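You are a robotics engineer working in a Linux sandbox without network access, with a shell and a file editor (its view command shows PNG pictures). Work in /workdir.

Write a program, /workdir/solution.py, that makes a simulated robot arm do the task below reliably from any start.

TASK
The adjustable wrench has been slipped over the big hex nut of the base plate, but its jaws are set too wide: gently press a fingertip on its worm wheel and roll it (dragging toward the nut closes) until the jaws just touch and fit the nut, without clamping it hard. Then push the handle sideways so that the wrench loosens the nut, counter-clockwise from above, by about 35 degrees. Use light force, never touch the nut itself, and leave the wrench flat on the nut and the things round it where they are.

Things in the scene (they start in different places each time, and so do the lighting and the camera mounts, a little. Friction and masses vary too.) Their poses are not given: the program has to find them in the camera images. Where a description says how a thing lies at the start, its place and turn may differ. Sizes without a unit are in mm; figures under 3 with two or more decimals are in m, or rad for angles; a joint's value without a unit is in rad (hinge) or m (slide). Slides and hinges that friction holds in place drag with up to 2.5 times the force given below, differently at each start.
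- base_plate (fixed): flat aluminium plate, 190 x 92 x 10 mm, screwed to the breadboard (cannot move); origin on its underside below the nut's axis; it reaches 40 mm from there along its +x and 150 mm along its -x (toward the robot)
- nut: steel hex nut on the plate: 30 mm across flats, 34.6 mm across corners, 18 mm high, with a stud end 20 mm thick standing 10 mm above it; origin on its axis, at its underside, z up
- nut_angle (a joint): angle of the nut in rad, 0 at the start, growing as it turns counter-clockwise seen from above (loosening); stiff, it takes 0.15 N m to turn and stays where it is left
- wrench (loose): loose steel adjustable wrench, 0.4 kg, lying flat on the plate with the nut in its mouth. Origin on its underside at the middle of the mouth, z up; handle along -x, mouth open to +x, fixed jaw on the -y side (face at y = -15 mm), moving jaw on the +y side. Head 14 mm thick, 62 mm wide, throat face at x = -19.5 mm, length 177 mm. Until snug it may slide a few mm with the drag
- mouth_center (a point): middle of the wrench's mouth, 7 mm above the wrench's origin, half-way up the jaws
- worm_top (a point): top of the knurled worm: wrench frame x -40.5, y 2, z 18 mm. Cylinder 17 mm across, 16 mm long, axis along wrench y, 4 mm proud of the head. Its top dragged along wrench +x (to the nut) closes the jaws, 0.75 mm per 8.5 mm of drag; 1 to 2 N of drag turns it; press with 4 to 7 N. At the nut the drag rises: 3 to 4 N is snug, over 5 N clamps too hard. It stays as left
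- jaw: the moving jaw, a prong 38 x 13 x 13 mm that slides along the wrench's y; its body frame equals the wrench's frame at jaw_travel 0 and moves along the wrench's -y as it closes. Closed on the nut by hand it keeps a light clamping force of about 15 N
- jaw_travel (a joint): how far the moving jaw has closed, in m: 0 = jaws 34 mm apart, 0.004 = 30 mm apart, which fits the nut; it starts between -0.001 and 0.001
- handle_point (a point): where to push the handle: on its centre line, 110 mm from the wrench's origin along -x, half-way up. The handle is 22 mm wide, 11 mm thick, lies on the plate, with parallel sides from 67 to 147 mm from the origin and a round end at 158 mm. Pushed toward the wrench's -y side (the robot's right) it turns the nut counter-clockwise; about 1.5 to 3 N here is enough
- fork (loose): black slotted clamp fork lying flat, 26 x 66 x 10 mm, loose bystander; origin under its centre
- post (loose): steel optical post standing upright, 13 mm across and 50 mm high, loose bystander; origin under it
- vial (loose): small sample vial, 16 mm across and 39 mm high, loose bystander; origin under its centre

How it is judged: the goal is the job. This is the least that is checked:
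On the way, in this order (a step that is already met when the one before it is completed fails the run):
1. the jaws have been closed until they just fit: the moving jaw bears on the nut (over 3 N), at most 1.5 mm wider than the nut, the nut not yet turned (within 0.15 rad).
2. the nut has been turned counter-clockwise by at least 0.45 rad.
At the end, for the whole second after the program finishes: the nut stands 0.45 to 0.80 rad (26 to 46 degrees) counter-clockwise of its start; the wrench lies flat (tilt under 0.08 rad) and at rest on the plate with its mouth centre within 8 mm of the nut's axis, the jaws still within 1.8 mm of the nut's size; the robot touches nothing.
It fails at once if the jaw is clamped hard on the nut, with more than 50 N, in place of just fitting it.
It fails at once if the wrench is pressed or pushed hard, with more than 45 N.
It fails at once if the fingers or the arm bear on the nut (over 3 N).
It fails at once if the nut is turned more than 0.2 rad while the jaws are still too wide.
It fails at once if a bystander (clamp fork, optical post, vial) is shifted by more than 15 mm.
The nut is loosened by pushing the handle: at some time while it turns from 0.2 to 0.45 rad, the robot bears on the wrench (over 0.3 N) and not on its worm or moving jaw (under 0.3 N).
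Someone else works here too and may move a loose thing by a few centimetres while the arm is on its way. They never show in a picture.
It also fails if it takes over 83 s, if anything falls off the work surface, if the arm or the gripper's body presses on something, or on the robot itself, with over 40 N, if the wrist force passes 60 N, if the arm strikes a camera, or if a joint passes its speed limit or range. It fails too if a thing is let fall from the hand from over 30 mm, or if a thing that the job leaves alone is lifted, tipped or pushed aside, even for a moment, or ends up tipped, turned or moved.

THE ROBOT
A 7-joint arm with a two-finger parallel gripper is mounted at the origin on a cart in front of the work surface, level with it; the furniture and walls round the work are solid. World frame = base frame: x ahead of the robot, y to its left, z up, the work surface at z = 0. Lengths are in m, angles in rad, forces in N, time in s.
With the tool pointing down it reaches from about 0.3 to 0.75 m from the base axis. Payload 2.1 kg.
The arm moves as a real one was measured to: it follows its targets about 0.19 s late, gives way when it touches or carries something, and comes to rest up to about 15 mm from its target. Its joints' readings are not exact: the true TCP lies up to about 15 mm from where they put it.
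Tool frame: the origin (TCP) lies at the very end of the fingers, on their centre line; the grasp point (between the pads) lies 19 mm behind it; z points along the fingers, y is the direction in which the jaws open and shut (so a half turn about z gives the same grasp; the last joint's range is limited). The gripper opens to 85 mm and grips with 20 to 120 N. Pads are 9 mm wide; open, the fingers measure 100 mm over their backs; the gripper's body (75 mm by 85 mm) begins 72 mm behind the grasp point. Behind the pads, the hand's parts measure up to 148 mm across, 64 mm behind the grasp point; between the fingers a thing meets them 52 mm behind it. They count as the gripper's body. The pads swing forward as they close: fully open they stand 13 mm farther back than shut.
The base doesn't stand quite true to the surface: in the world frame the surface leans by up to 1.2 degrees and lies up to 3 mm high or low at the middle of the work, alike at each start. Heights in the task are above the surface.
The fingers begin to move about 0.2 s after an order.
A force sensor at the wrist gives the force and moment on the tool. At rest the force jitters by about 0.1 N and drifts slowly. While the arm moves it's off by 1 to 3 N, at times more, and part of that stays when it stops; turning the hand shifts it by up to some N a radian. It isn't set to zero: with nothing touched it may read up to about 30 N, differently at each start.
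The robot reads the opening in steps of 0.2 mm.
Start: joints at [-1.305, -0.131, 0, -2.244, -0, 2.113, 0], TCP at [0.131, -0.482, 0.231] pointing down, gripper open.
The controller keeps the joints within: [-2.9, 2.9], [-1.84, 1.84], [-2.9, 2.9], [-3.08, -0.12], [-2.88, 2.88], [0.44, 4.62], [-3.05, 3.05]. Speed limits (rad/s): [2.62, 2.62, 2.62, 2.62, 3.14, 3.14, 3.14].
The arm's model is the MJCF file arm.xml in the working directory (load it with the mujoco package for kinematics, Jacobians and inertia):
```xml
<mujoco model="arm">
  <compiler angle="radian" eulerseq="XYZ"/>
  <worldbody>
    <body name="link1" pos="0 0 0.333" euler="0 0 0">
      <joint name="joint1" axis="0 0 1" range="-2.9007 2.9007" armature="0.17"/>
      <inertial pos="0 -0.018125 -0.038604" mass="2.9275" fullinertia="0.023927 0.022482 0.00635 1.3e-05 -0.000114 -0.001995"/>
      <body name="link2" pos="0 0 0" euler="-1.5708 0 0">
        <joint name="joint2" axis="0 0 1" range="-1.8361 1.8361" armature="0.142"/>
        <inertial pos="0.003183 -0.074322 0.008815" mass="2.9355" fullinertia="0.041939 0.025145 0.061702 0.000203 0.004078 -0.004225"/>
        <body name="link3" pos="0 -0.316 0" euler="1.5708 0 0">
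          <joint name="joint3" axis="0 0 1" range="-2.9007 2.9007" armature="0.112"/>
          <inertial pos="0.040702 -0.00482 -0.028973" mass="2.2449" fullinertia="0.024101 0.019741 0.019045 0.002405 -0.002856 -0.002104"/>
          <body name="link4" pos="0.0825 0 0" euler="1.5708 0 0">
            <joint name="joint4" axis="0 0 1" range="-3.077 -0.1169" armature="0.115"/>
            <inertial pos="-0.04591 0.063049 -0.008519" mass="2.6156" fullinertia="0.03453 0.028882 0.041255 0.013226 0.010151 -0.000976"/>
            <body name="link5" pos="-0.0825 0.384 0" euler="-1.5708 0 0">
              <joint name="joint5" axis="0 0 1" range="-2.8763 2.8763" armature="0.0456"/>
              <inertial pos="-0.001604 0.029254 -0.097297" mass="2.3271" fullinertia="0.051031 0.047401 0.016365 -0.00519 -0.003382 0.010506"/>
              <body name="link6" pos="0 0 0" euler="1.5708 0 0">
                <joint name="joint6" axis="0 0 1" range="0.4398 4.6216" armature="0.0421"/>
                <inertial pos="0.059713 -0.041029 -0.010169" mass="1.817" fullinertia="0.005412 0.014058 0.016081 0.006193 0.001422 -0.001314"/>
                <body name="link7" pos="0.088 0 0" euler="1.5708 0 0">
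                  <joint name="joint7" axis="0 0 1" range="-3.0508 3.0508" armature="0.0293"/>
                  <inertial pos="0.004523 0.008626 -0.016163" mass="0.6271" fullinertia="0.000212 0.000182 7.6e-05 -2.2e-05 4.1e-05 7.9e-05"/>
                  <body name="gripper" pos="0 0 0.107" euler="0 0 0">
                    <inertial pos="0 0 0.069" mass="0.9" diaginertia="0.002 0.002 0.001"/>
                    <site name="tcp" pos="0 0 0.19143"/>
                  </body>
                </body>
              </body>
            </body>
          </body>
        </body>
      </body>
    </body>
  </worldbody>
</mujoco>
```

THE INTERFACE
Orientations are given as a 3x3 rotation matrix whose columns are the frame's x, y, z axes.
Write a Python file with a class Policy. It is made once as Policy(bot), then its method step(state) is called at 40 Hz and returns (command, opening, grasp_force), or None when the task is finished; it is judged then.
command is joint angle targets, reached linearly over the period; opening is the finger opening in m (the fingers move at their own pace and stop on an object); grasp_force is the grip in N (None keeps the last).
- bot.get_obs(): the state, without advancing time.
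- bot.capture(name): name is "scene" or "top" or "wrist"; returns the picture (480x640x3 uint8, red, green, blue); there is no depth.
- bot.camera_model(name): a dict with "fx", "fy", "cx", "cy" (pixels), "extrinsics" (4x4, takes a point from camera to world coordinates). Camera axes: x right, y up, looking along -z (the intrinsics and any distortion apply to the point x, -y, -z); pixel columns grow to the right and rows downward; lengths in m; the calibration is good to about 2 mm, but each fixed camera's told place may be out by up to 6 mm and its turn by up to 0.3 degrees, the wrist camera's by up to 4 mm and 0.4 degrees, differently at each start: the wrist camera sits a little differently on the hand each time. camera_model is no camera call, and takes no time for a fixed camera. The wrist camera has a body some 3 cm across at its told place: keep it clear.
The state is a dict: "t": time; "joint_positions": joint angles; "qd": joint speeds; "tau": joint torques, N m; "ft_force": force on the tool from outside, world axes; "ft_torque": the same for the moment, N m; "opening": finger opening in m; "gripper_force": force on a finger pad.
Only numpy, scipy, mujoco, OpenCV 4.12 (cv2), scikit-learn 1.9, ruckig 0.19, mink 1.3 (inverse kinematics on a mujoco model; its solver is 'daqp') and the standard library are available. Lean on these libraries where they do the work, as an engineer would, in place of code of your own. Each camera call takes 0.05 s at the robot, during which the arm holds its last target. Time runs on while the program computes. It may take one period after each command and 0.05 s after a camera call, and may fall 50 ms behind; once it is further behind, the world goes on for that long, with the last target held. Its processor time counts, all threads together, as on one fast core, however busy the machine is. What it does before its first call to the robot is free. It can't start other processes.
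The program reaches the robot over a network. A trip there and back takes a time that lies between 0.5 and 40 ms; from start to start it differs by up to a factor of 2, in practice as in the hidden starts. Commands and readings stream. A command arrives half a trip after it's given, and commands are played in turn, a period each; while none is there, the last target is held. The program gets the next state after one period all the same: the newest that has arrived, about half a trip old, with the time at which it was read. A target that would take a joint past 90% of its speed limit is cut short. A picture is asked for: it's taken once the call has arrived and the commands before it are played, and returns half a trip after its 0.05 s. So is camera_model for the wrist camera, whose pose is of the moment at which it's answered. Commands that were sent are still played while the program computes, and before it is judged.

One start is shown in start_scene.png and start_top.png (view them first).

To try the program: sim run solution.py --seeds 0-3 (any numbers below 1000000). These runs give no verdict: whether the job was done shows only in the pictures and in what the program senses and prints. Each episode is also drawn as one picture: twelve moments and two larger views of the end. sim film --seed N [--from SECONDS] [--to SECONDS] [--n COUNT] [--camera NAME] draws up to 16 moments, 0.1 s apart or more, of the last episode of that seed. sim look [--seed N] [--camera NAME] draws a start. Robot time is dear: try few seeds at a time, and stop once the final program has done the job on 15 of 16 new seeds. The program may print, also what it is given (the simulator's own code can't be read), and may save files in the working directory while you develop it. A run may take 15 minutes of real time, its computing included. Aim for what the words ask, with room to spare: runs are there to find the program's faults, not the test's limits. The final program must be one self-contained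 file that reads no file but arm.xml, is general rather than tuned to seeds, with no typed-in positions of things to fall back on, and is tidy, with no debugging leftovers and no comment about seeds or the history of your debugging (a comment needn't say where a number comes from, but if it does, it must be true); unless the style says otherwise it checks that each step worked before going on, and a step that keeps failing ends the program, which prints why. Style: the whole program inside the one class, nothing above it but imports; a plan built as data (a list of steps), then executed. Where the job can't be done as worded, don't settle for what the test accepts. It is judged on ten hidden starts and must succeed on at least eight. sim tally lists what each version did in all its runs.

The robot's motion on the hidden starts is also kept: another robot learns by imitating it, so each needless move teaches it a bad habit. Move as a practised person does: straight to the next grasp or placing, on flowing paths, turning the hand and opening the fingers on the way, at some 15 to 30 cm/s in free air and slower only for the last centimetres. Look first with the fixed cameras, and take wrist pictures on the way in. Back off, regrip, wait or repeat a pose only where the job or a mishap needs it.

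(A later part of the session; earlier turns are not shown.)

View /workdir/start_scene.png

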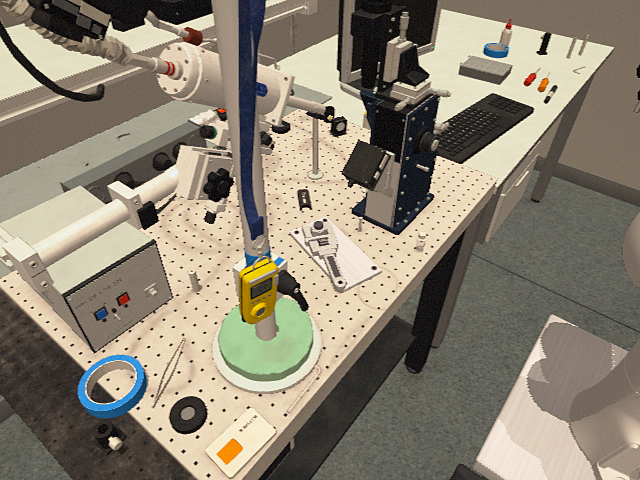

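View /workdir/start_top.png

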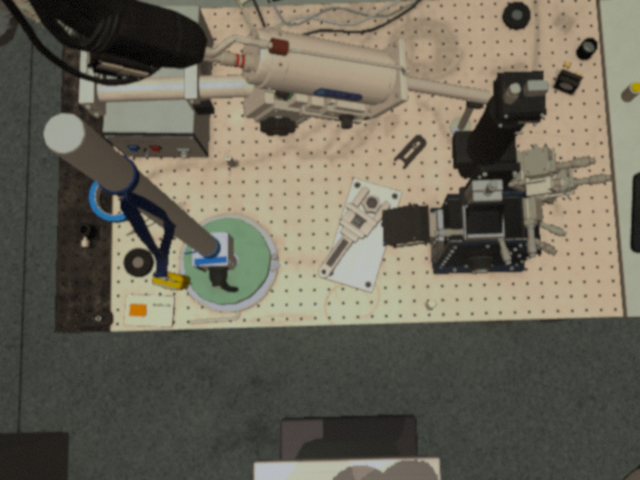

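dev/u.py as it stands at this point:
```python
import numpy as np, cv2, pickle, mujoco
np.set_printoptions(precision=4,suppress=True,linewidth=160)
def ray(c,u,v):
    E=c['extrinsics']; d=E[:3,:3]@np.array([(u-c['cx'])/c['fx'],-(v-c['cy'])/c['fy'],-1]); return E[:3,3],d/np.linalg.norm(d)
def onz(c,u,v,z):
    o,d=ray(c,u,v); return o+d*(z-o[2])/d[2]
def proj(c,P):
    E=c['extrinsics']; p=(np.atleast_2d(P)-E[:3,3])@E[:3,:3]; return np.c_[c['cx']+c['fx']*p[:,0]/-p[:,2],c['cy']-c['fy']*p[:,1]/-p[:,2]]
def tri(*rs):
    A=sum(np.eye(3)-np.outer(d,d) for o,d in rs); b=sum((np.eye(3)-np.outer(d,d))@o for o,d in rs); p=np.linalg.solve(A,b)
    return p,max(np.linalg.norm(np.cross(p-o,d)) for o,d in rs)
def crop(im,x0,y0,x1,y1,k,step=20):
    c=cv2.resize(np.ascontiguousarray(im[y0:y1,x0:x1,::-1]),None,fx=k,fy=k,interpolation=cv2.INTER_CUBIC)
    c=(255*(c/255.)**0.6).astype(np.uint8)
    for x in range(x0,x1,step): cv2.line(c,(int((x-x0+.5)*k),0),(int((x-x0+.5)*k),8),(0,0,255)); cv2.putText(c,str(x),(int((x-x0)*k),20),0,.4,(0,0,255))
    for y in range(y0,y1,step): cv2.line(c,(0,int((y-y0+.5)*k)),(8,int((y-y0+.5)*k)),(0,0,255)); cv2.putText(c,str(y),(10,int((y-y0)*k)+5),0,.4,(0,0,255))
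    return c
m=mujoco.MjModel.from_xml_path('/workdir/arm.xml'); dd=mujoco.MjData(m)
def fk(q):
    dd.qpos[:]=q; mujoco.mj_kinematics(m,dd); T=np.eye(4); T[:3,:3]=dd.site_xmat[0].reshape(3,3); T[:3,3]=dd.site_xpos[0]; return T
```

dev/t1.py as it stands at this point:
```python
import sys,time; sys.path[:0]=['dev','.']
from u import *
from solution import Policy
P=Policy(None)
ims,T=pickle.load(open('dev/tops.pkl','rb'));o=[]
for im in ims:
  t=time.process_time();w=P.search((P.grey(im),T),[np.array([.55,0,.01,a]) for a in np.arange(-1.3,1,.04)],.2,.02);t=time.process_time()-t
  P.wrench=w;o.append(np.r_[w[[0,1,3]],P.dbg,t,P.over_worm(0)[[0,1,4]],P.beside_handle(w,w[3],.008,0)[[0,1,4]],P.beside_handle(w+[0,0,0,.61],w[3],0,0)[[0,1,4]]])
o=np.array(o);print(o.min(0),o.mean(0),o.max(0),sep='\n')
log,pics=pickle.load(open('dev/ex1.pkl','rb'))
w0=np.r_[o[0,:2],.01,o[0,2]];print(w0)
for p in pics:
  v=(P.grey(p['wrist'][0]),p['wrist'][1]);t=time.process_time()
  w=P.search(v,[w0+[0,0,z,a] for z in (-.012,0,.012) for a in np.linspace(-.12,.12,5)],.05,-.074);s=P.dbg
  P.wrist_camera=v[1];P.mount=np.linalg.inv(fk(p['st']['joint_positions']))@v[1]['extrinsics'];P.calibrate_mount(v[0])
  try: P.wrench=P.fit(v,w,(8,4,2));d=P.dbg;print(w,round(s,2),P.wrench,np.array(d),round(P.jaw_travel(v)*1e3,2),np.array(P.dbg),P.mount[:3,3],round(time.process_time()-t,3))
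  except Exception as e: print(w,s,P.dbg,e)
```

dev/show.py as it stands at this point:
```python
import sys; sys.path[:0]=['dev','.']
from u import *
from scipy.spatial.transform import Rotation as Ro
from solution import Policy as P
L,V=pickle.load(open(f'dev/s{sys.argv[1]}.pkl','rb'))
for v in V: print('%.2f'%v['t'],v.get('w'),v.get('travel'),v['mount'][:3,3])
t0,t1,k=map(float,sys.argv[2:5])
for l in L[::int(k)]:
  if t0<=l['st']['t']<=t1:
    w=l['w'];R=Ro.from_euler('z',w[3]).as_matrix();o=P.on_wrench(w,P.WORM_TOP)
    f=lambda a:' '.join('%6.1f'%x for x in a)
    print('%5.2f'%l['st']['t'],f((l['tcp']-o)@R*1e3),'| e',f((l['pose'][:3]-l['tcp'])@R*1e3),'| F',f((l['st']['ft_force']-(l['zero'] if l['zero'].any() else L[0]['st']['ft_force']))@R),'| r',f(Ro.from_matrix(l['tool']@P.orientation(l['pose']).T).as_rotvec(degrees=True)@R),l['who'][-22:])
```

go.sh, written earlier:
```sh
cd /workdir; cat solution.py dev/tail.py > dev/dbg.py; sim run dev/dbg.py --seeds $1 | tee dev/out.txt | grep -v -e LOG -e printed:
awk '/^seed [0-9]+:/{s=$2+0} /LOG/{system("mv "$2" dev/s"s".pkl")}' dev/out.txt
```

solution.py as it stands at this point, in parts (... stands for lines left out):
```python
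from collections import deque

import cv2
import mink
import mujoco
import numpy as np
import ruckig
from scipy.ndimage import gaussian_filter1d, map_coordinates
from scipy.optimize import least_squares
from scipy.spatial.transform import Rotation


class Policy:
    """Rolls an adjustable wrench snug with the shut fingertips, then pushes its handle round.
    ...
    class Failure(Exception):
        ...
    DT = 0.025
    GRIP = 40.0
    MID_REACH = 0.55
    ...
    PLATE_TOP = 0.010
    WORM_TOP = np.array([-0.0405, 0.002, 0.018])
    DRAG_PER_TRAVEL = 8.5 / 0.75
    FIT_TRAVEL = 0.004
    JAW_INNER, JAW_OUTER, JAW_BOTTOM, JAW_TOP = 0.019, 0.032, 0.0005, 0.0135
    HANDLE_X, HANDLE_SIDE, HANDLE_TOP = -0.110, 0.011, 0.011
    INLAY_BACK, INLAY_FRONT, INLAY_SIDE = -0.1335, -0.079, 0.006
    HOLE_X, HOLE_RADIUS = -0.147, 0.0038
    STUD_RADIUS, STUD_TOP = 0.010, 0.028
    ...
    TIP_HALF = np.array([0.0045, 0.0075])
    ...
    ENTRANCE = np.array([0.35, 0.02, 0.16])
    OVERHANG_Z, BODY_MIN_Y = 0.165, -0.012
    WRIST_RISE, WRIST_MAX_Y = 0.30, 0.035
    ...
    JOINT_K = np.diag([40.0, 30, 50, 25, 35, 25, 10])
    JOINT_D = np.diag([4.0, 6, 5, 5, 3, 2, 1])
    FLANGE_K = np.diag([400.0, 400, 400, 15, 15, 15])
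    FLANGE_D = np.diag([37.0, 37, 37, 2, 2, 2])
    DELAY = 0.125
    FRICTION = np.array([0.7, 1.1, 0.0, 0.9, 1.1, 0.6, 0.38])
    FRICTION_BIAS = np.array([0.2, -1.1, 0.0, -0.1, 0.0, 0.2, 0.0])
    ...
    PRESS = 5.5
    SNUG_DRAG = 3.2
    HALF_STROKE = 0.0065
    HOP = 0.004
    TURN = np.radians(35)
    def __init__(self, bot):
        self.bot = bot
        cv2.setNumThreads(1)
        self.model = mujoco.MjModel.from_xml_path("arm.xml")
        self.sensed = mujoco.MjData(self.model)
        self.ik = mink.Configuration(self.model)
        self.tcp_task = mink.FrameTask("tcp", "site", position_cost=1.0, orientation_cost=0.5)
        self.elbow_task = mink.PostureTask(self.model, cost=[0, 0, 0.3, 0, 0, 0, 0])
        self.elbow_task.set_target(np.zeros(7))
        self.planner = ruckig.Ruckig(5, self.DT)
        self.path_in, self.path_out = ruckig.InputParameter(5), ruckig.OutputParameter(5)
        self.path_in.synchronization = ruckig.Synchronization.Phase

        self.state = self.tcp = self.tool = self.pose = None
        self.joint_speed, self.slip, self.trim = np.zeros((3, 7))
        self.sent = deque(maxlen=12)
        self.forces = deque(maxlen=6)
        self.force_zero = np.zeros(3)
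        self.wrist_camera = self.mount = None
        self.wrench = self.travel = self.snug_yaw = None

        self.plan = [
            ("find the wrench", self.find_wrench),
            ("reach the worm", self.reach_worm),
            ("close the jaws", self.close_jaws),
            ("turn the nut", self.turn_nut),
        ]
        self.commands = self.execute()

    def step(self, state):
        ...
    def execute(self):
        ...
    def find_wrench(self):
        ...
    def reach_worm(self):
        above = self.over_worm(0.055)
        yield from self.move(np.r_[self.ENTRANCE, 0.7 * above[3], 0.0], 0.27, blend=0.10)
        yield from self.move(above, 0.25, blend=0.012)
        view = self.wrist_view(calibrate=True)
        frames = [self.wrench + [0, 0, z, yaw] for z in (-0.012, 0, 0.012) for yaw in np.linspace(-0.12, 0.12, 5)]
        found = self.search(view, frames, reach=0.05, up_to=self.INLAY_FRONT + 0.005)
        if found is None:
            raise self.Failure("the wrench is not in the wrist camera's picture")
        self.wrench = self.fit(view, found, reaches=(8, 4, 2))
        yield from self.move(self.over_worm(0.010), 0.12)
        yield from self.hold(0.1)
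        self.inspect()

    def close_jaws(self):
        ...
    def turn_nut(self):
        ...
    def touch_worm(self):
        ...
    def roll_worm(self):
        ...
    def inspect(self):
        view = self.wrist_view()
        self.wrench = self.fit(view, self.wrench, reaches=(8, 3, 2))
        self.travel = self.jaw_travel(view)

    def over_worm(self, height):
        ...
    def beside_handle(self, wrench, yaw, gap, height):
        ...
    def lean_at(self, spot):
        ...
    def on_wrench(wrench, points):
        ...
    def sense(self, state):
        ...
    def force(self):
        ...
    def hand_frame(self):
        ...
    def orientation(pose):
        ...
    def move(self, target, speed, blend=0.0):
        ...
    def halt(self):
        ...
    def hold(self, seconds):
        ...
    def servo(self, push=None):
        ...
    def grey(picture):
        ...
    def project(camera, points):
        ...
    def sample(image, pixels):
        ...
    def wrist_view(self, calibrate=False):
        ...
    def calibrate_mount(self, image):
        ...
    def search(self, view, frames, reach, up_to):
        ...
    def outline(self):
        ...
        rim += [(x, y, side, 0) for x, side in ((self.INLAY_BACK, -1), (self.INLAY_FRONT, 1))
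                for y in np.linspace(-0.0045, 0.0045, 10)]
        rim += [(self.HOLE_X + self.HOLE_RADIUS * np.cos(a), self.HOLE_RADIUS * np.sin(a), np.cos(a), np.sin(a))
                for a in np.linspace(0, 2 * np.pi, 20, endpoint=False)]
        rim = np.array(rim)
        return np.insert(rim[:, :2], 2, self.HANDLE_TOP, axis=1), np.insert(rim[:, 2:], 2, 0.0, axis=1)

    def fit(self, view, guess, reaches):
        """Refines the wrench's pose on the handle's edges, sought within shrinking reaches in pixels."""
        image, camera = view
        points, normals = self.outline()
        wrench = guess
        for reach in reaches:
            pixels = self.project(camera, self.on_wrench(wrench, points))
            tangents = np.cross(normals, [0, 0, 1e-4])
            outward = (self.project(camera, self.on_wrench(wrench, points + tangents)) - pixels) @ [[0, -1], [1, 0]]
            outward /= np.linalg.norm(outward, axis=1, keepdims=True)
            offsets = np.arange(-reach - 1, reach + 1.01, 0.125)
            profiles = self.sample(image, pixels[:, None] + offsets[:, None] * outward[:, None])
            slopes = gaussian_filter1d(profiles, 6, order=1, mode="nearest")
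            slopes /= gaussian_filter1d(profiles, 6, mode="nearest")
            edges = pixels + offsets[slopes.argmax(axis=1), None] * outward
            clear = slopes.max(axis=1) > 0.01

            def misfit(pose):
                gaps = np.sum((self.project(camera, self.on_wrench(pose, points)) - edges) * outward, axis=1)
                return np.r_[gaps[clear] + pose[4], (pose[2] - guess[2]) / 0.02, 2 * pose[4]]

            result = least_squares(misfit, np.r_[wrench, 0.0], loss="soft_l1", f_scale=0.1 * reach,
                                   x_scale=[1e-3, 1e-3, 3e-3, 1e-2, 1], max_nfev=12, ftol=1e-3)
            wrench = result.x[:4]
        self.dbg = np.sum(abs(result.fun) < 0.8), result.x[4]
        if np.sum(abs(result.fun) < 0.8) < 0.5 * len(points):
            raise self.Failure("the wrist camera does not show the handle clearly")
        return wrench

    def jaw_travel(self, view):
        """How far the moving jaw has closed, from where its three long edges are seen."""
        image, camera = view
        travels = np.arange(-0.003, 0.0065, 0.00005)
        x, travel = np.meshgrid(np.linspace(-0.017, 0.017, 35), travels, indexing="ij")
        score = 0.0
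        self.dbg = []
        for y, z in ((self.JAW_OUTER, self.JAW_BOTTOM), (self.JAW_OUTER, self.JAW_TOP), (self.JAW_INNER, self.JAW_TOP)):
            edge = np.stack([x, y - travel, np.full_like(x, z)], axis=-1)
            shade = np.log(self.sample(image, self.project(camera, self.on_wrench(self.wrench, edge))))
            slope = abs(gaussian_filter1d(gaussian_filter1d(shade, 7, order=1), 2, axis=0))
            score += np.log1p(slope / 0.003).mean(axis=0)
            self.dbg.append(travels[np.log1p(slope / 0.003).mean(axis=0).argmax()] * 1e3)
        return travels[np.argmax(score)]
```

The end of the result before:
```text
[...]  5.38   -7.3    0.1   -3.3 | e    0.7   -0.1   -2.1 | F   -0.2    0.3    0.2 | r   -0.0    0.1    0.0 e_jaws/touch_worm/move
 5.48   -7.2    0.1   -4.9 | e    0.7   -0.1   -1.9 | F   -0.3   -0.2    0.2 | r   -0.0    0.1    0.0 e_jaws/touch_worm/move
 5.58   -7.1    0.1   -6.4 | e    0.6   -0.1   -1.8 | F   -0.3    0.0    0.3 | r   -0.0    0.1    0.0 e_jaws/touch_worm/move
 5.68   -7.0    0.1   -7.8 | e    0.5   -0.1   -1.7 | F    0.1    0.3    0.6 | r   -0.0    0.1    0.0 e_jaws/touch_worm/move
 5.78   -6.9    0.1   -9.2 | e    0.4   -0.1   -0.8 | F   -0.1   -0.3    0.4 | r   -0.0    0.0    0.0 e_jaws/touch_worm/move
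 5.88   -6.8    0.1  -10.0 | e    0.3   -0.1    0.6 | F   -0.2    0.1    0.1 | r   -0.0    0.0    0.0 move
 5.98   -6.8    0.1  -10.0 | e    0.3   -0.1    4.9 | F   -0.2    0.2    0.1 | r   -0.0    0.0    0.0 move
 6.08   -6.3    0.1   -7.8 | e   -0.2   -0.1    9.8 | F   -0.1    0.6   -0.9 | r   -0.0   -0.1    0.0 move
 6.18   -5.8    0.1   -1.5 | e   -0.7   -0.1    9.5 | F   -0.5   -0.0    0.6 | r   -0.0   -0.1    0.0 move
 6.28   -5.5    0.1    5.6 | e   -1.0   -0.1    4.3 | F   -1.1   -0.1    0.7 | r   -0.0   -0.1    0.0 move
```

```bash
cd /workdir; cat > dev/pv.py <<'E'
import sys; sys.path[:0]=['dev','.']
from u import *
from solution import Policy
P=Policy(None);o=[]
for a in sys.argv[1:]:
  s,*ix=a.split(':');L,V=pickle.load(open(f'dev/s{s}.pkl','rb'))
  for v in ([V[int(i)] for i in ix] or V):
    c=crop(v['im'],120,190,440,350,3,1000)
    if 'w' in v:
      pts=np.r_[P.outline()[0],[P.WORM_TOP]]
      for p in P.project(v['cam'],P.on_wrench(v['w'],pts)): cv2.circle(c,tuple(((p-[120,190]+.5)*3).astype(int)),1,(0,255,0),-1)
    cv2.putText(c,f"{s} t={v['t']:.1f} {v.get('travel',0)*1e3:.2f}",(50,20),0,.6,(0,0,255),2);o.append(c)
if len(o)%2:o.append(o[0]*0)
cv2.imwrite('dev/m.png',np.vstack([np.hstack(o[i:i+2]) for i in range(0,len(o),2)]))
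E
python dev/pv.py 0
```

View /workdir/dev/m.png

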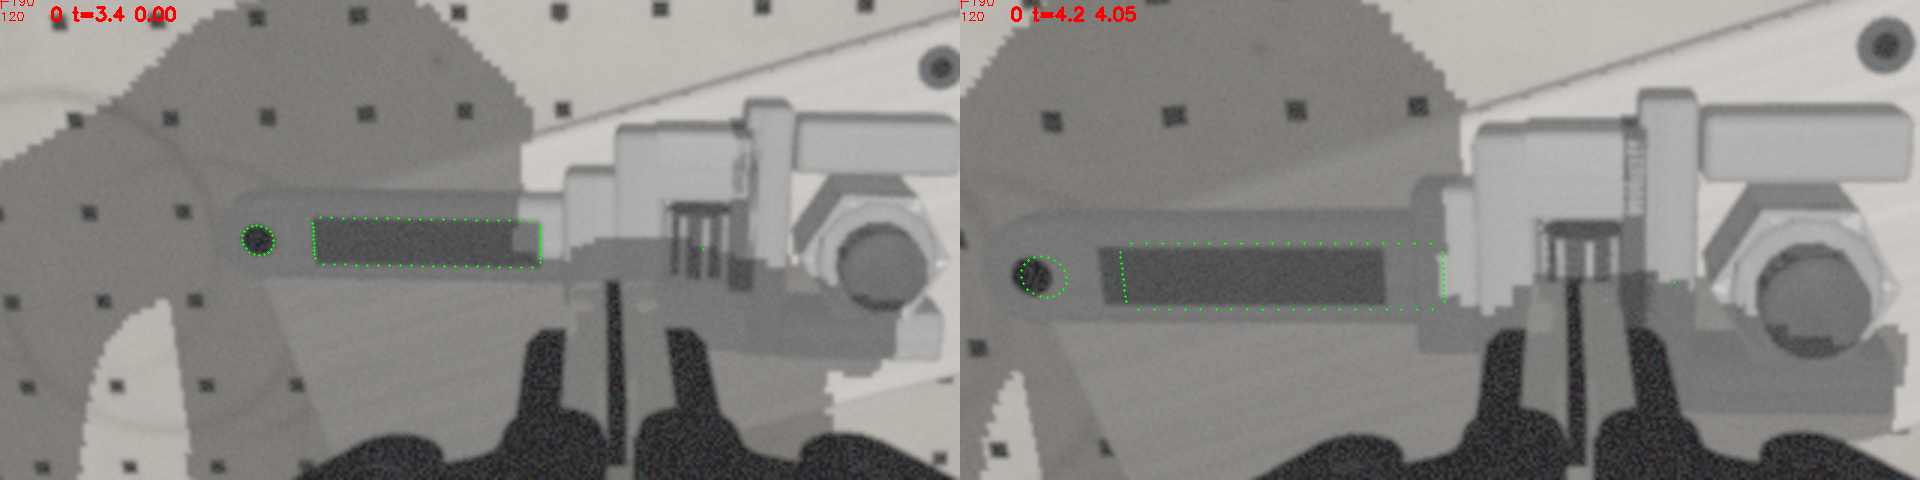

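```bash
cd /workdir; python - <<'E'
s=open('solution.py').read()
i=s.index('    def fit(self');j=s.index('    def jaw_travel')
s=s[:i]+'''    def outline_pixels(self, camera, wrench):
        points, normals = self.rim
        pixels = self.project(camera, self.on_wrench(wrench, points))
        ahead = self.project(camera, self.on_wrench(wrench, points + np.cross(normals, [0, 0, 1e-4])))
        outward = (ahead - pixels) @ [[0, -1], [1, 0]]
        return pixels, outward / np.linalg.norm(outward, axis=1, keepdims=True)

    def place_outline(self, view, guess, reach=14):
        """The outline in the picture: the shift, size and turn that most of its points vote for."""
        image, camera = view
        shade = cv2.GaussianBlur(np.log(image), (0, 0), 1.0)
        windows = [sliding_window_view(np.pad(slope, reach), (2 * reach + 1,) * 2) for slope in np.gradient(shade)]
        best, placed = -np.inf, None
        for z, yaw in product(np.linspace(-0.016, 0.016, 9), np.linspace(-0.075, 0.075, 7)):
            pixels, outward = self.outline_pixels(camera, guess + [0, 0, z, yaw])
            pixels += self.outline_pixels(camera, guess)[0].mean(axis=0) - pixels.mean(axis=0)
            u, v = np.clip(np.round(pixels).astype(int), 0, np.flip(image.shape) - 1).T
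            across, down = np.float32(outward.T[:, :, None, None])
            votes = np.clip(windows[0][v, u] * down + windows[1][v, u] * across, 0, 0.15).sum(axis=0)
            _, score, _, place = cv2.minMaxLoc(votes)
            if score > best:
                best, placed = score, (pixels + place - reach, outward)
        return placed

    def fit(self, view, guess):
        """The wrench's exact pose from the edges of the handle's marks, or None if they don't agree."""
        image, camera = view
        pixels, outward = self.place_outline(view, guess)
        wrench, offsets = guess, np.arange(-4, 4.01, 0.125)
        for spread in (2.5, 1.8):
            profiles = self.sample(image, pixels[:, None] + offsets[:, None] * outward[:, None])
            slopes = gaussian_filter1d(np.log(profiles), 6, order=1, mode="nearest") * (abs(offsets) < spread)
            edges = pixels + offsets[slopes.argmax(axis=1), None] * outward
            clear = slopes.max(axis=1) > 0.008

            def misfit(unknowns):
                """Edge gaps in pixels; the last unknown is how much thinner the dark marks look."""
                drawn = self.project(camera, self.on_wrench(unknowns, self.rim[0]))
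                return (np.sum((drawn - edges) * outward, axis=1) - unknowns[4]) * clear

            result = least_squares(misfit, np.r_[wrench, 0.0], x_scale="jac", max_nfev=4)
            result = least_squares(misfit, result.x, x_scale="jac", max_nfev=8, loss="cauchy", f_scale=0.4)
            wrench = result.x[:4]
            pixels, outward = self.outline_pixels(camera, wrench)
        sides, back, front, hole = np.split(clear & (abs(result.fun) < 0.8), [40, 50, 60])
        self.dbg = sides.mean(), back.mean(), front.mean(), hole.mean(), result.x[4]
        return wrench if min(sides.mean(), np.r_[back, hole].mean(), front.mean()) >= 0.5 else None

'''+s[j:]
s=s.replace("from collections import deque\n","from collections import deque\nfrom itertools import product\n").replace("from scipy.ndimage","from numpy.lib.stride_tricks import sliding_window_view\nfrom scipy.ndimage")
s=s.replace(", reaches=(8, 4, 2)","").replace(", reaches=(8, 3, 2)","").replace("        self.wrist_camera = self.mount = None\n","        self.wrist_camera = self.mount = None\n        self.rim = self.outline()\n")
open('solution.py','w').write(s)
E
sed -i 's/,(8,4,2))/)/' dev/t1.py; sed -i "s/if 'w' in v/if v.get('w') is not None/" dev/pv.py; python dev/t1.py | tail -11;  bash dev/go.sh 0; python dev/show.py 0 4 99 4
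```

```text
[ 0.6238 -0.0054  0.022   0.04  ] 0.83 [ 0.6229 -0.0143  0.0215 -0.0318] [0.75   1.     1.     1.     0.3173] 0.3 [ 1.15 -2.35 -0.45] [-0.0759  0.0018 -0.1709] 0.03
[ 0.6196 -0.0194  0.01   -0.02  ] 0.93 [ 0.6234 -0.0151  0.0205 -0.0372] [1.     1.     1.     1.     0.2512] -0.4 [ 0.9 -0.6 -0.8] [-0.0774  0.0019 -0.1705] 0.025
[ 0.6238 -0.0115  0.022  -0.02  ] 0.92 [ 0.6232 -0.0152  0.0197 -0.0366] [1.     1.     1.     1.     0.1753] 0.35 [ 0.8  -0.75 -0.85] [-0.0774  0.0018 -0.1704] 0.025
None 0.45 0.45 unsupported operand type(s) for +: 'NoneType' and 'list'
[ 0.6238 -0.0115  0.022  -0.02  ] 0.91 [ 0.6232 -0.015   0.02   -0.0363] [1.     1.     1.     1.     0.1705] 0.05 [ 0.75 -0.65  5.45] [-0.0774  0.0019 -0.1705] 0.025
[ 0.6135 -0.0253 -0.002  -0.02  ] 0.89 [ 0.6231 -0.0147  0.0199 -0.0357] [1.     1.     1.     1.     0.1666] -0.25 [ 0.9  -0.5  -0.85] [-0.0774  0.0019 -0.1705] 0.025
[ 0.6258 -0.0115  0.022  -0.02  ] 0.91 [ 0.6232 -0.0151  0.02   -0.0379] [1.     1.     1.     1.     0.1956] -0.2 [ 0.65 -0.75  5.1 ] [-0.0774  0.0019 -0.1705] 0.025
[ 0.6115 -0.0252 -0.002  -0.02  ] 0.9 [ 0.6231 -0.0152  0.0201 -0.0356] [1.    1.    1.    1.    0.211] 0.4 [ 0.8  -0.55 -2.25] [-0.0774  0.0019 -0.1705] 0.025
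[ 0.6238 -0.0115  0.022  -0.02  ] 0.91 [ 0.6231 -0.0154  0.0198 -0.0374] [1.     1.     1.     1.     0.1801] -0.05 [ 0.65 -0.8   5.2 ] [-0.0774  0.0019 -0.1705] 0.025
[ 0.6238 -0.0115  0.022  -0.02  ] 0.92 [ 0.6234 -0.0154  0.02   -0.0394] [1.     1.     1.     1.     0.1546] 0.5 [ 0.75 -0.85 -1.2 ] [-0.0774  0.0019 -0.1705] 0.025
[ 0.6196 -0.0194  0.01   -0.02  ] 0.92 [ 0.6232 -0.0149  0.0199 -0.0343] [1.     1.     1.     1.     0.1923] 1.05 [ 1.15 -0.4  -0.55] [-0.0774  0.0019 -0.1704] 0.025
seed 0: ran (15.77 s, 0.07 s of it while the program computed)
  peaks (forces smoothed over 0.04 s; joint_speed as a share of its limit): {'wrist_N': 7.28, 'joint_speed': 0.37}
seed 0 drawn, picture: /workdir/pics/film_4_0.png
1 run
3.37 [ 0.6256 -0.0133  0.0152 -0.03  ] None [-0.0774  0.0019 -0.1705]
4.18 [ 0.621  -0.0113  0.0183 -0.0306] -0.0003499999999999931 [-0.0774  0.0019 -0.1705]
6.65 [ 0.6233 -0.0112  0.018  -0.0318] 0.0003500000000000087 [-0.0774  0.0019 -0.1705]
9.02 [ 0.6235 -0.0112  0.0181 -0.031 ] 0.0010500000000000101 [-0.0774  0.0019 -0.1705]
14.46 None None [-0.0774  0.0019 -0.1705]
 4.02   -8.1    0.7    7.7 | e    1.6   -0.7    2.3 | F   -0.3    0.5   -0.5 | r   -0.0    0.2    0.1 reach_worm/hold
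 4.12   -2.4   -2.3    4.8 | e    0.6    0.4    2.1 | F    0.4   -0.2   -0.1 | r   -0.0    0.1    0.0 close_jaws/move
 4.28   -2.0   -2.3    5.1 | e   -1.0    0.8    1.1 | F    0.3    0.2   -0.2 | r   -0.0    0.1    0.0 close_jaws/move
 4.38   -2.3   -2.2    4.9 | e   -3.4    1.9   -0.4 | F    0.3    0.2    0.3 | r   -0.0    0.1    0.0 close_jaws/move
 4.48   -4.5   -1.7    3.2 | e   -2.0    1.6    0.7 | F   -0.3    0.1   -0.5 | r   -0.0    0.1    0.1 e_jaws/touch_worm/move
 4.58   -5.9   -1.0    2.0 | e   -0.6    1.0    0.8 | F   -0.1   -0.0   -0.4 | r   -0.0    0.1    0.1 e_jaws/touch_worm/move
 4.68   -5.9   -0.8    1.8 | e   -0.6    0.8   -0.4 | F   -0.4   -1.0    1.3 | r   -0.0    0.1    0.1 e_jaws/touch_worm/move
 4.78   -5.8   -0.8    1.7 | e   -0.7    0.8   -1.7 | F   -0.9   -0.7    1.9 | r   -0.0    0.0    0.1 e_jaws/touch_worm/move
 4.88   -5.8   -0.8    1.7 | e   -0.5    0.8    0.1 | F   -1.1   -0.7    3.0 | r   -0.0    0.0    0.0 close_jaws/roll_worm
 4.98   -6.1   -0.8    1.4 | e    0.5    0.8    0.3 | F    0.4   -0.6    6.3 | r   -0.0    0.0    0.0 close_jaws/roll_worm
 5.08   -6.0   -0.8    1.4 | e    1.2    0.8    0.3 | F   -0.2   -0.7    5.9 | r   -0.0    0.0    0.0 close_jaws/roll_worm
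 5.18   -6.0   -0.8    1.4 | e    2.0    0.8    0.3 | F   -0.3   -0.6    5.7 | r   -0.0    0.0    0.0 close_jaws/roll_worm
 5.28   -5.9   -0.9    1.4 | e    2.7    0.8    0.3 | F   -1.0   -0.8    6.2 | r   -0.0    0.0    0.0 close_jaws/roll_worm
 5.38   -5.9   -0.8    1.4 | e    3.4    0.8    0.3 | F   -1.3   -0.7    6.2 | r   -0.0    0.1    0.0 close_jaws/roll_worm
 5.48   -5.8   -0.9    1.5 | e    4.2    0.8    0.3 | F   -1.9   -1.0    6.3 | r   -0.0    0.2    0.0 close_jaws/roll_worm
 5.58   -5.4   -0.8    1.5 | e    4.6    0.8    0.2 | F   -2.0   -0.5    6.1 | r   -0.0    0.3    0.0 close_jaws/roll_worm
 5.68   -4.4   -0.7    1.5 | e    4.4    0.6    0.2 | F   -1.7   -0.2    6.4 | r   -0.0    0.2    0.0 close_jaws/roll_worm
 5.78   -3.0   -0.6    1.6 | e    3.8    0.6    0.1 | F   -1.8   -0.8    6.2 | r   -0.0    0.2    0.0 close_jaws/roll_worm
 5.88   -1.8   -0.6    1.6 | e    3.4    0.5    0.1 | F   -2.1   -0.8    6.2 | r   -0.0    0.2    0.0 close_jaws/roll_worm
 5.98   -0.7   -0.6    1.6 | e    3.0    0.5    0.1 | F   -2.1   -0.8    6.1 | r   -0.0    0.2    0.0 close_jaws/roll_worm
 6.08    0.5   -0.5    1.7 | e    2.7    0.5    0.1 | F   -2.3   -0.7    5.8 | r   -0.0    0.1    0.0 close_jaws/roll_worm
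 6.18    1.5   -0.5    1.7 | e    2.5    0.5    0.0 | F   -2.5   -1.2    6.1 | r   -0.0    0.1    0.0 close_jaws/roll_worm
 6.28    2.5   -0.5    1.7 | e    2.3    0.5    0.0 | F   -2.8   -1.2    5.7 | r   -0.0    0.1    0.0 close_jaws/roll_worm
 6.38    3.6   -0.5    1.7 | e    2.0    0.5    0.0 | F   -2.2   -1.4    5.8 | r   -0.0    0.1    0.0 close_jaws/roll_worm
 6.48    4.7   -0.5    1.7 | e    1.7    0.5    0.0 | F   -2.5   -1.6    5.8 | r   -0.0    0.1    0.0 close_jaws/roll_worm
 6.58    4.0   -0.6    2.0 | e    0.6    0.4    0.1 | F   -2.3   -1.8    5.8 | r   -0.0    0.0    0.0 close_jaws/move
 6.75    5.0   -0.6    2.0 | e   -0.4    0.4    1.2 | F   -1.7   -1.6    5.3 | r   -0.0    0.0    0.0 close_jaws/move
 6.85    6.4   -0.5    3.1 | e   -1.8    0.3    2.9 | F    0.2   -0.1    0.0 | r   -0.0   -0.1    0.1 close_jaws/move
 6.95    8.6   -0.5    5.5 | e   -4.3    0.3    1.4 | F   -0.2    0.0    0.5 | r   -0.0   -0.4    0.1 close_jaws/move
 7.05    9.2   -0.4    6.4 | e   -7.8    0.3   -0.4 | F   -0.0   -0.4    0.0 | r   -0.0   -0.5    0.1 close_jaws/move
 7.15    6.5   -0.1    5.3 | e   -9.9   -0.0   -0.1 | F    0.7    0.3    0.6 | r   -0.0   -0.3    0.0 close_jaws/move
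 7.25    0.9    0.7    3.9 | e   -7.1   -0.7    0.3 | F   -0.4    0.0   -0.8 | r   -0.0   -0.1   -0.1 e_jaws/touch_worm/move
 7.35   -3.4    1.6    2.9 | e   -2.5   -1.7   -0.1 | F   -0.3   -0.2    0.2 | r   -0.0   -0.0   -0.1 e_jaws/touch_worm/move
 7.45   -3.9    2.0    2.3 | e   -1.6   -2.0   -0.9 | F   -0.2   -0.1   -0.1 | r   -0.0   -0.0   -0.0 e_jaws/touch_worm/move
 7.55   -3.8    2.0    2.2 | e   -1.8   -2.0   -2.1 | F   -0.6   -0.2    1.3 | r   -0.0   -0.0   -0.0 e_jaws/touch_worm/move
 7.65   -3.9    2.0    2.2 | e   -1.9   -2.0   -3.5 | F   -0.5   -0.3    1.3 | r   -0.0   -0.0   -0.0 e_jaws/touch_worm/move
 7.75   -3.8    2.0    1.9 | e   -1.8   -2.0    0.1 | F   -1.8    0.0    5.3 | r   -0.0   -0.1   -0.0 close_jaws/roll_worm
 7.85   -3.9    2.0    1.8 | e   -1.0   -2.0    0.3 | F   -0.2   -0.0    7.3 | r   -0.0   -0.1   -0.0 close_jaws/roll_worm
 7.95   -3.9    2.0    1.8 | e   -0.2   -2.0    0.2 | F   -0.5    0.2    6.9 | r   -0.0   -0.1   -0.0 close_jaws/roll_worm
 8.05   -3.9    2.0    1.8 | e    0.5   -2.0    0.2 | F   -0.6    0.4    6.4 | r   -0.0   -0.1   -0.0 close_jaws/roll_worm
 8.15   -3.9    2.0    1.9 | e    1.4   -2.0    0.2 | F   -0.3    0.5    5.3 | r   -0.0   -0.1   -0.0 close_jaws/roll_worm
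 8.25   -3.9    2.0    1.9 | e    2.2   -2.0    0.1 | F   -0.2    0.4    4.8 | r   -0.0   -0.1   -0.0 close_jaws/roll_worm
 8.35   -3.8    1.9    1.9 | e    2.9   -2.0    0.1 | F   -0.8    0.4    5.2 | r   -0.0   -0.0   -0.0 close_jaws/roll_worm
 8.45   -3.8    1.9    1.9 | e    3.7   -1.9    0.1 | F   -1.3    0.8    5.5 | r   -0.0    0.1   -0.0 close_jaws/roll_worm
 8.55   -3.7    1.9    2.0 | e    4.4   -1.9    0.1 | F   -1.7    0.9    5.4 | r   -0.0    0.2   -0.0 close_jaws/roll_worm
 8.65   -3.4    1.9    2.0 | e    4.9   -1.9    0.1 | F   -2.0    0.5    5.4 | r   -0.0    0.3   -0.0 close_jaws/roll_worm
 8.75   -2.8    1.8    2.0 | e    5.1   -1.8    0.1 | F   -2.3    1.2    5.8 | r   -0.0    0.4   -0.1 close_jaws/roll_worm
 8.85   -2.1    1.7    2.0 | e    5.1   -1.8    0.1 | F   -2.9    1.4    5.7 | r   -0.0    0.4   -0.1 close_jaws/roll_worm
 8.95   -0.7    1.7    2.0 | e   -0.7   -1.7    0.0 | F   -3.5    1.2    6.0 | r   -0.0    0.4   -0.1 close_jaws/move
 9.12    0.4    1.6    2.0 | e   -1.7   -1.6    1.2 | F   -2.3    1.3    5.6 | r   -0.0    0.4   -0.1 close_jaws/move
 9.22    0.8    1.3    2.5 | e   -2.1   -1.2    3.4 | F   -0.2   -0.4   -0.8 | r   -0.0    0.3   -0.1 close_jaws/move
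 9.32    2.2   -0.7    5.3 | e   -3.5    0.7    1.8 | F   -0.2   -0.4   -0.4 | r   -0.1    0.0   -0.3 turn_nut/move
 9.42    3.2   -2.3    7.3 | e   -4.5    2.3    0.8 | F   -0.1   -0.4    0.3 | r   -0.1   -0.2   -0.4 turn_nut/move
 9.52    3.4   -2.6    7.8 | e   -5.1    2.9    3.7 | F   -0.4   -0.2   -0.8 | r   -0.1   -0.2   -0.4 turn_nut/move
 9.62    4.3   -2.6   10.3 | e   -9.2    5.3    3.9 | F    1.0   -0.2    0.0 | r   -0.1   -0.4   -0.4 turn_nut/move
 9.72    1.5   -1.6   13.1 | e  -14.7    7.6    0.7 | F    0.3   -0.9   -0.1 | r   -0.1   -0.4   -0.3 turn_nut/move
 9.82   -8.4    0.9   12.9 | e  -17.8    8.1   -0.1 | F    0.9   -0.3   -0.5 | r   -0.1   -0.1   -0.1 turn_nut/move
 9.92  -21.8    4.1   11.4 | e  -19.7    7.9    0.3 | F    0.1    0.3   -1.2 | r   -0.1   -0.0    0.3 turn_nut/move
10.02  -37.7    7.7   10.4 | e  -17.7    7.3    0.2 | F   -0.8    0.7   -1.4 | r   -0.1    0.0    0.4 turn_nut/move
10.12  -52.3   11.6    9.9 | e  -12.3    6.4   -0.4 | F    0.1   -0.3   -0.9 | r   -0.1   -0.0    0.5 turn_nut/move
10.22  -62.6   15.6    9.5 | e   -6.3    3.9   -3.3 | F   -1.8    0.2   -0.0 | r   -0.1   -0.1    0.4 turn_nut/move
10.32  -67.9   18.1    8.0 | e   -1.5    1.3   -8.7 | F   -0.8   -0.2    0.6 | r   -0.1   -0.1    0.3 turn_nut/move
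10.42  -69.5   18.2    2.8 | e    0.0    1.3  -11.0 | F   -0.4    0.2    0.8 | r   -0.1   -0.1    0.2 turn_nut/move
10.52  -70.0   18.2   -4.6 | e    0.5    1.2   -7.8 | F   -0.2   -0.5   -0.3 | r   -0.1   -0.1    0.2 turn_nut/move
10.62  -70.2   18.1  -10.0 | e    0.5   -0.7   -3.0 | F    0.1   -0.7   -0.8 | r   -0.1   -0.1    0.2 turn_nut/move
10.72  -70.3   17.6  -11.3 | e    0.4   -3.6   -1.7 | F   -0.0    0.1    0.4 | r   -0.1   -0.1    0.1 turn_nut/move
10.82  -70.3   14.8  -11.4 | e    0.2   -4.3   -1.6 | F   -0.5   -0.1    0.1 | r   -0.1   -0.1   -0.0 turn_nut/move
10.92  -70.4   11.6  -11.6 | e    0.2   -4.6   -1.4 | F    0.0    0.1    0.5 | r   -0.1   -0.1   -0.1 turn_nut/move
11.02  -70.5    8.3  -11.7 | e    0.1   -4.8   -1.3 | F   -0.1    0.1    0.6 | r   -0.1   -0.1   -0.1 turn_nut/move
11.12  -70.4    4.7  -11.8 | e    0.0   -4.7   -1.2 | F   -0.8   -0.2    0.5 | r   -0.1   -0.1   -0.0 turn_nut/move
11.22  -70.3    0.9  -11.8 | e   -0.1   -4.0   -1.2 | F   -0.9    0.8   -0.2 | r    0.1   -0.1   -0.0 turn_nut/move
11.32  -70.2   -2.5  -11.8 | e   -0.2   -3.5   -1.2 | F   -0.7   -0.6    0.6 | r    0.8   -0.1   -0.1 turn_nut/move
11.42  -70.2   -4.1  -11.8 | e   -0.1   -4.8   -1.2 | F   -0.4    0.0    0.2 | r    1.3   -0.1   -0.1 turn_nut/move
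11.52  -70.1   -5.6  -11.8 | e   -0.0   -5.8   -1.2 | F   -0.4    1.2    0.1 | r    1.5   -0.1   -0.0 turn_nut/move
11.62  -70.0   -7.2  -11.8 | e    0.1   -6.3   -1.2 | F   -0.5    1.5    0.2 | r    1.5   -0.1    0.0 turn_nut/move
11.72  -69.9   -8.5  -12.1 | e    0.2   -7.2   -0.9 | F   -0.7    2.3    2.2 | r    1.5   -0.1    0.1 turn_nut/move
11.82  -69.6  -10.2  -12.1 | e    0.1   -7.7   -0.9 | F   -0.9    2.3    1.8 | r    1.4   -0.1    0.1 turn_nut/move
11.92  -69.3  -12.3  -12.1 | e    0.2   -7.8   -0.9 | F    0.2    2.5    2.1 | r    1.4   -0.2    0.1 turn_nut/move
12.02  -68.9  -14.5  -12.2 | e    0.2   -7.7   -0.8 | F   -0.5    2.3    1.4 | r    1.4   -0.2    0.1 turn_nut/move
12.12  -68.5  -16.8  -12.2 | e    0.1   -7.5   -0.8 | F   -0.2    2.6    2.0 | r    1.3   -0.2    0.1 turn_nut/move
12.22  -68.0  -19.1  -12.3 | e    0.0   -7.3   -0.7 | F   -0.4    2.5    2.2 | r    1.3   -0.1    0.1 turn_nut/move
12.32  -67.5  -21.4  -12.3 | e   -0.1   -7.2   -0.7 | F   -0.2    3.0    1.7 | r    1.3   -0.1    0.1 turn_nut/move
12.42  -66.9  -23.7  -12.3 | e   -0.1   -7.0   -0.7 | F   -0.9    3.5    1.9 | r    1.2   -0.1    0.1 turn_nut/move
12.52  -66.3  -26.1  -12.3 | e   -0.2   -6.7   -0.7 | F   -0.2    3.5    1.9 | r    1.2   -0.1    0.1 turn_nut/move
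12.62  -65.5  -28.6  -12.3 | e   -0.3   -6.4   -0.7 | F   -0.1    3.3    2.5 | r    1.2   -0.1    0.1 turn_nut/move
12.72  -64.7  -31.2  -12.3 | e   -0.6   -5.9   -0.7 | F   -0.1    2.8    1.8 | r    1.2   -0.2    0.1 turn_nut/move
12.82  -63.8  -33.9  -12.4 | e   -0.7   -5.4   -0.6 | F    0.2    3.0    1.7 | r    1.2   -0.2    0.1 turn_nut/move
12.92  -62.9  -36.4  -12.4 | e   -0.8   -5.0   -0.6 | F    0.5    2.8    1.4 | r    1.2   -0.2    0.1 turn_nut/move
13.02  -62.6  -39.1  -12.9 | e   -0.3   -4.5   -0.1 | F    0.8    2.4    1.2 | r    1.1   -0.1    0.1 turn_nut/move
13.12  -62.7  -41.9  -13.7 | e    0.6   -3.8    0.7 | F   -0.1    3.3    1.4 | r    1.1   -0.0    0.1 turn_nut/move
13.22  -62.5  -44.7  -14.2 | e    1.1   -3.3    1.2 | F    0.0    2.8    1.3 | r    1.1    0.1    0.0 turn_nut/move
13.32  -61.9  -47.4  -14.5 | e    1.3   -2.1    1.5 | F    0.5    2.5    0.5 | r    0.7    0.1    0.0 turn_nut/move
13.42  -61.2  -49.6  -14.6 | e    0.7    0.0    1.6 | F    0.2    3.1    0.7 | r    0.1    0.1   -0.0 turn_nut/hold
13.52  -61.0  -49.9  -14.6 | e    0.5    0.4    1.6 | F    0.0    3.0    0.4 | r    0.1    0.1   -0.0 turn_nut/hold
13.62  -70.1   16.9  -14.6 | e    0.6    0.1    1.7 | F    1.7    2.4    0.1 | r    0.1    0.0   -0.0 turn_nut/move
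13.72  -70.1   16.9  -14.6 | e    0.6    1.4    3.7 | F    1.6    2.4   -0.0 | r   -0.2    0.3   -0.0 turn_nut/move
13.82  -70.2   17.1  -14.0 | e    0.7    3.9    7.6 | F    0.5    1.3   -1.8 | r   -0.9    0.7   -0.1 turn_nut/move
13.92  -72.2   17.9  -10.8 | e    2.8    4.5    8.7 | F   -1.0    0.1   -0.7 | r   -0.8    0.9   -0.2 turn_nut/move
14.02  -73.5   17.8   -6.0 | e    4.1    4.8   10.7 | F   -1.1    0.1   -0.1 | r   -0.4    0.7   -0.3 turn_nut/move
14.12  -73.2   16.9    0.8 | e    3.8    5.8   12.5 | F   -0.1   -0.3   -0.4 | r   -0.3    0.5   -0.3 turn_nut/move
14.22  -73.0   16.1   10.3 | e    3.5    6.7    9.5 | F   -0.0   -0.6   -0.3 | r   -0.3    0.4   -0.3 turn_nut/move
14.32  -73.1   15.9   18.7 | e    3.6    7.1    3.2 | F   -0.5    0.0    0.9 | r   -0.3    0.2   -0.2 turn_nut/move
```

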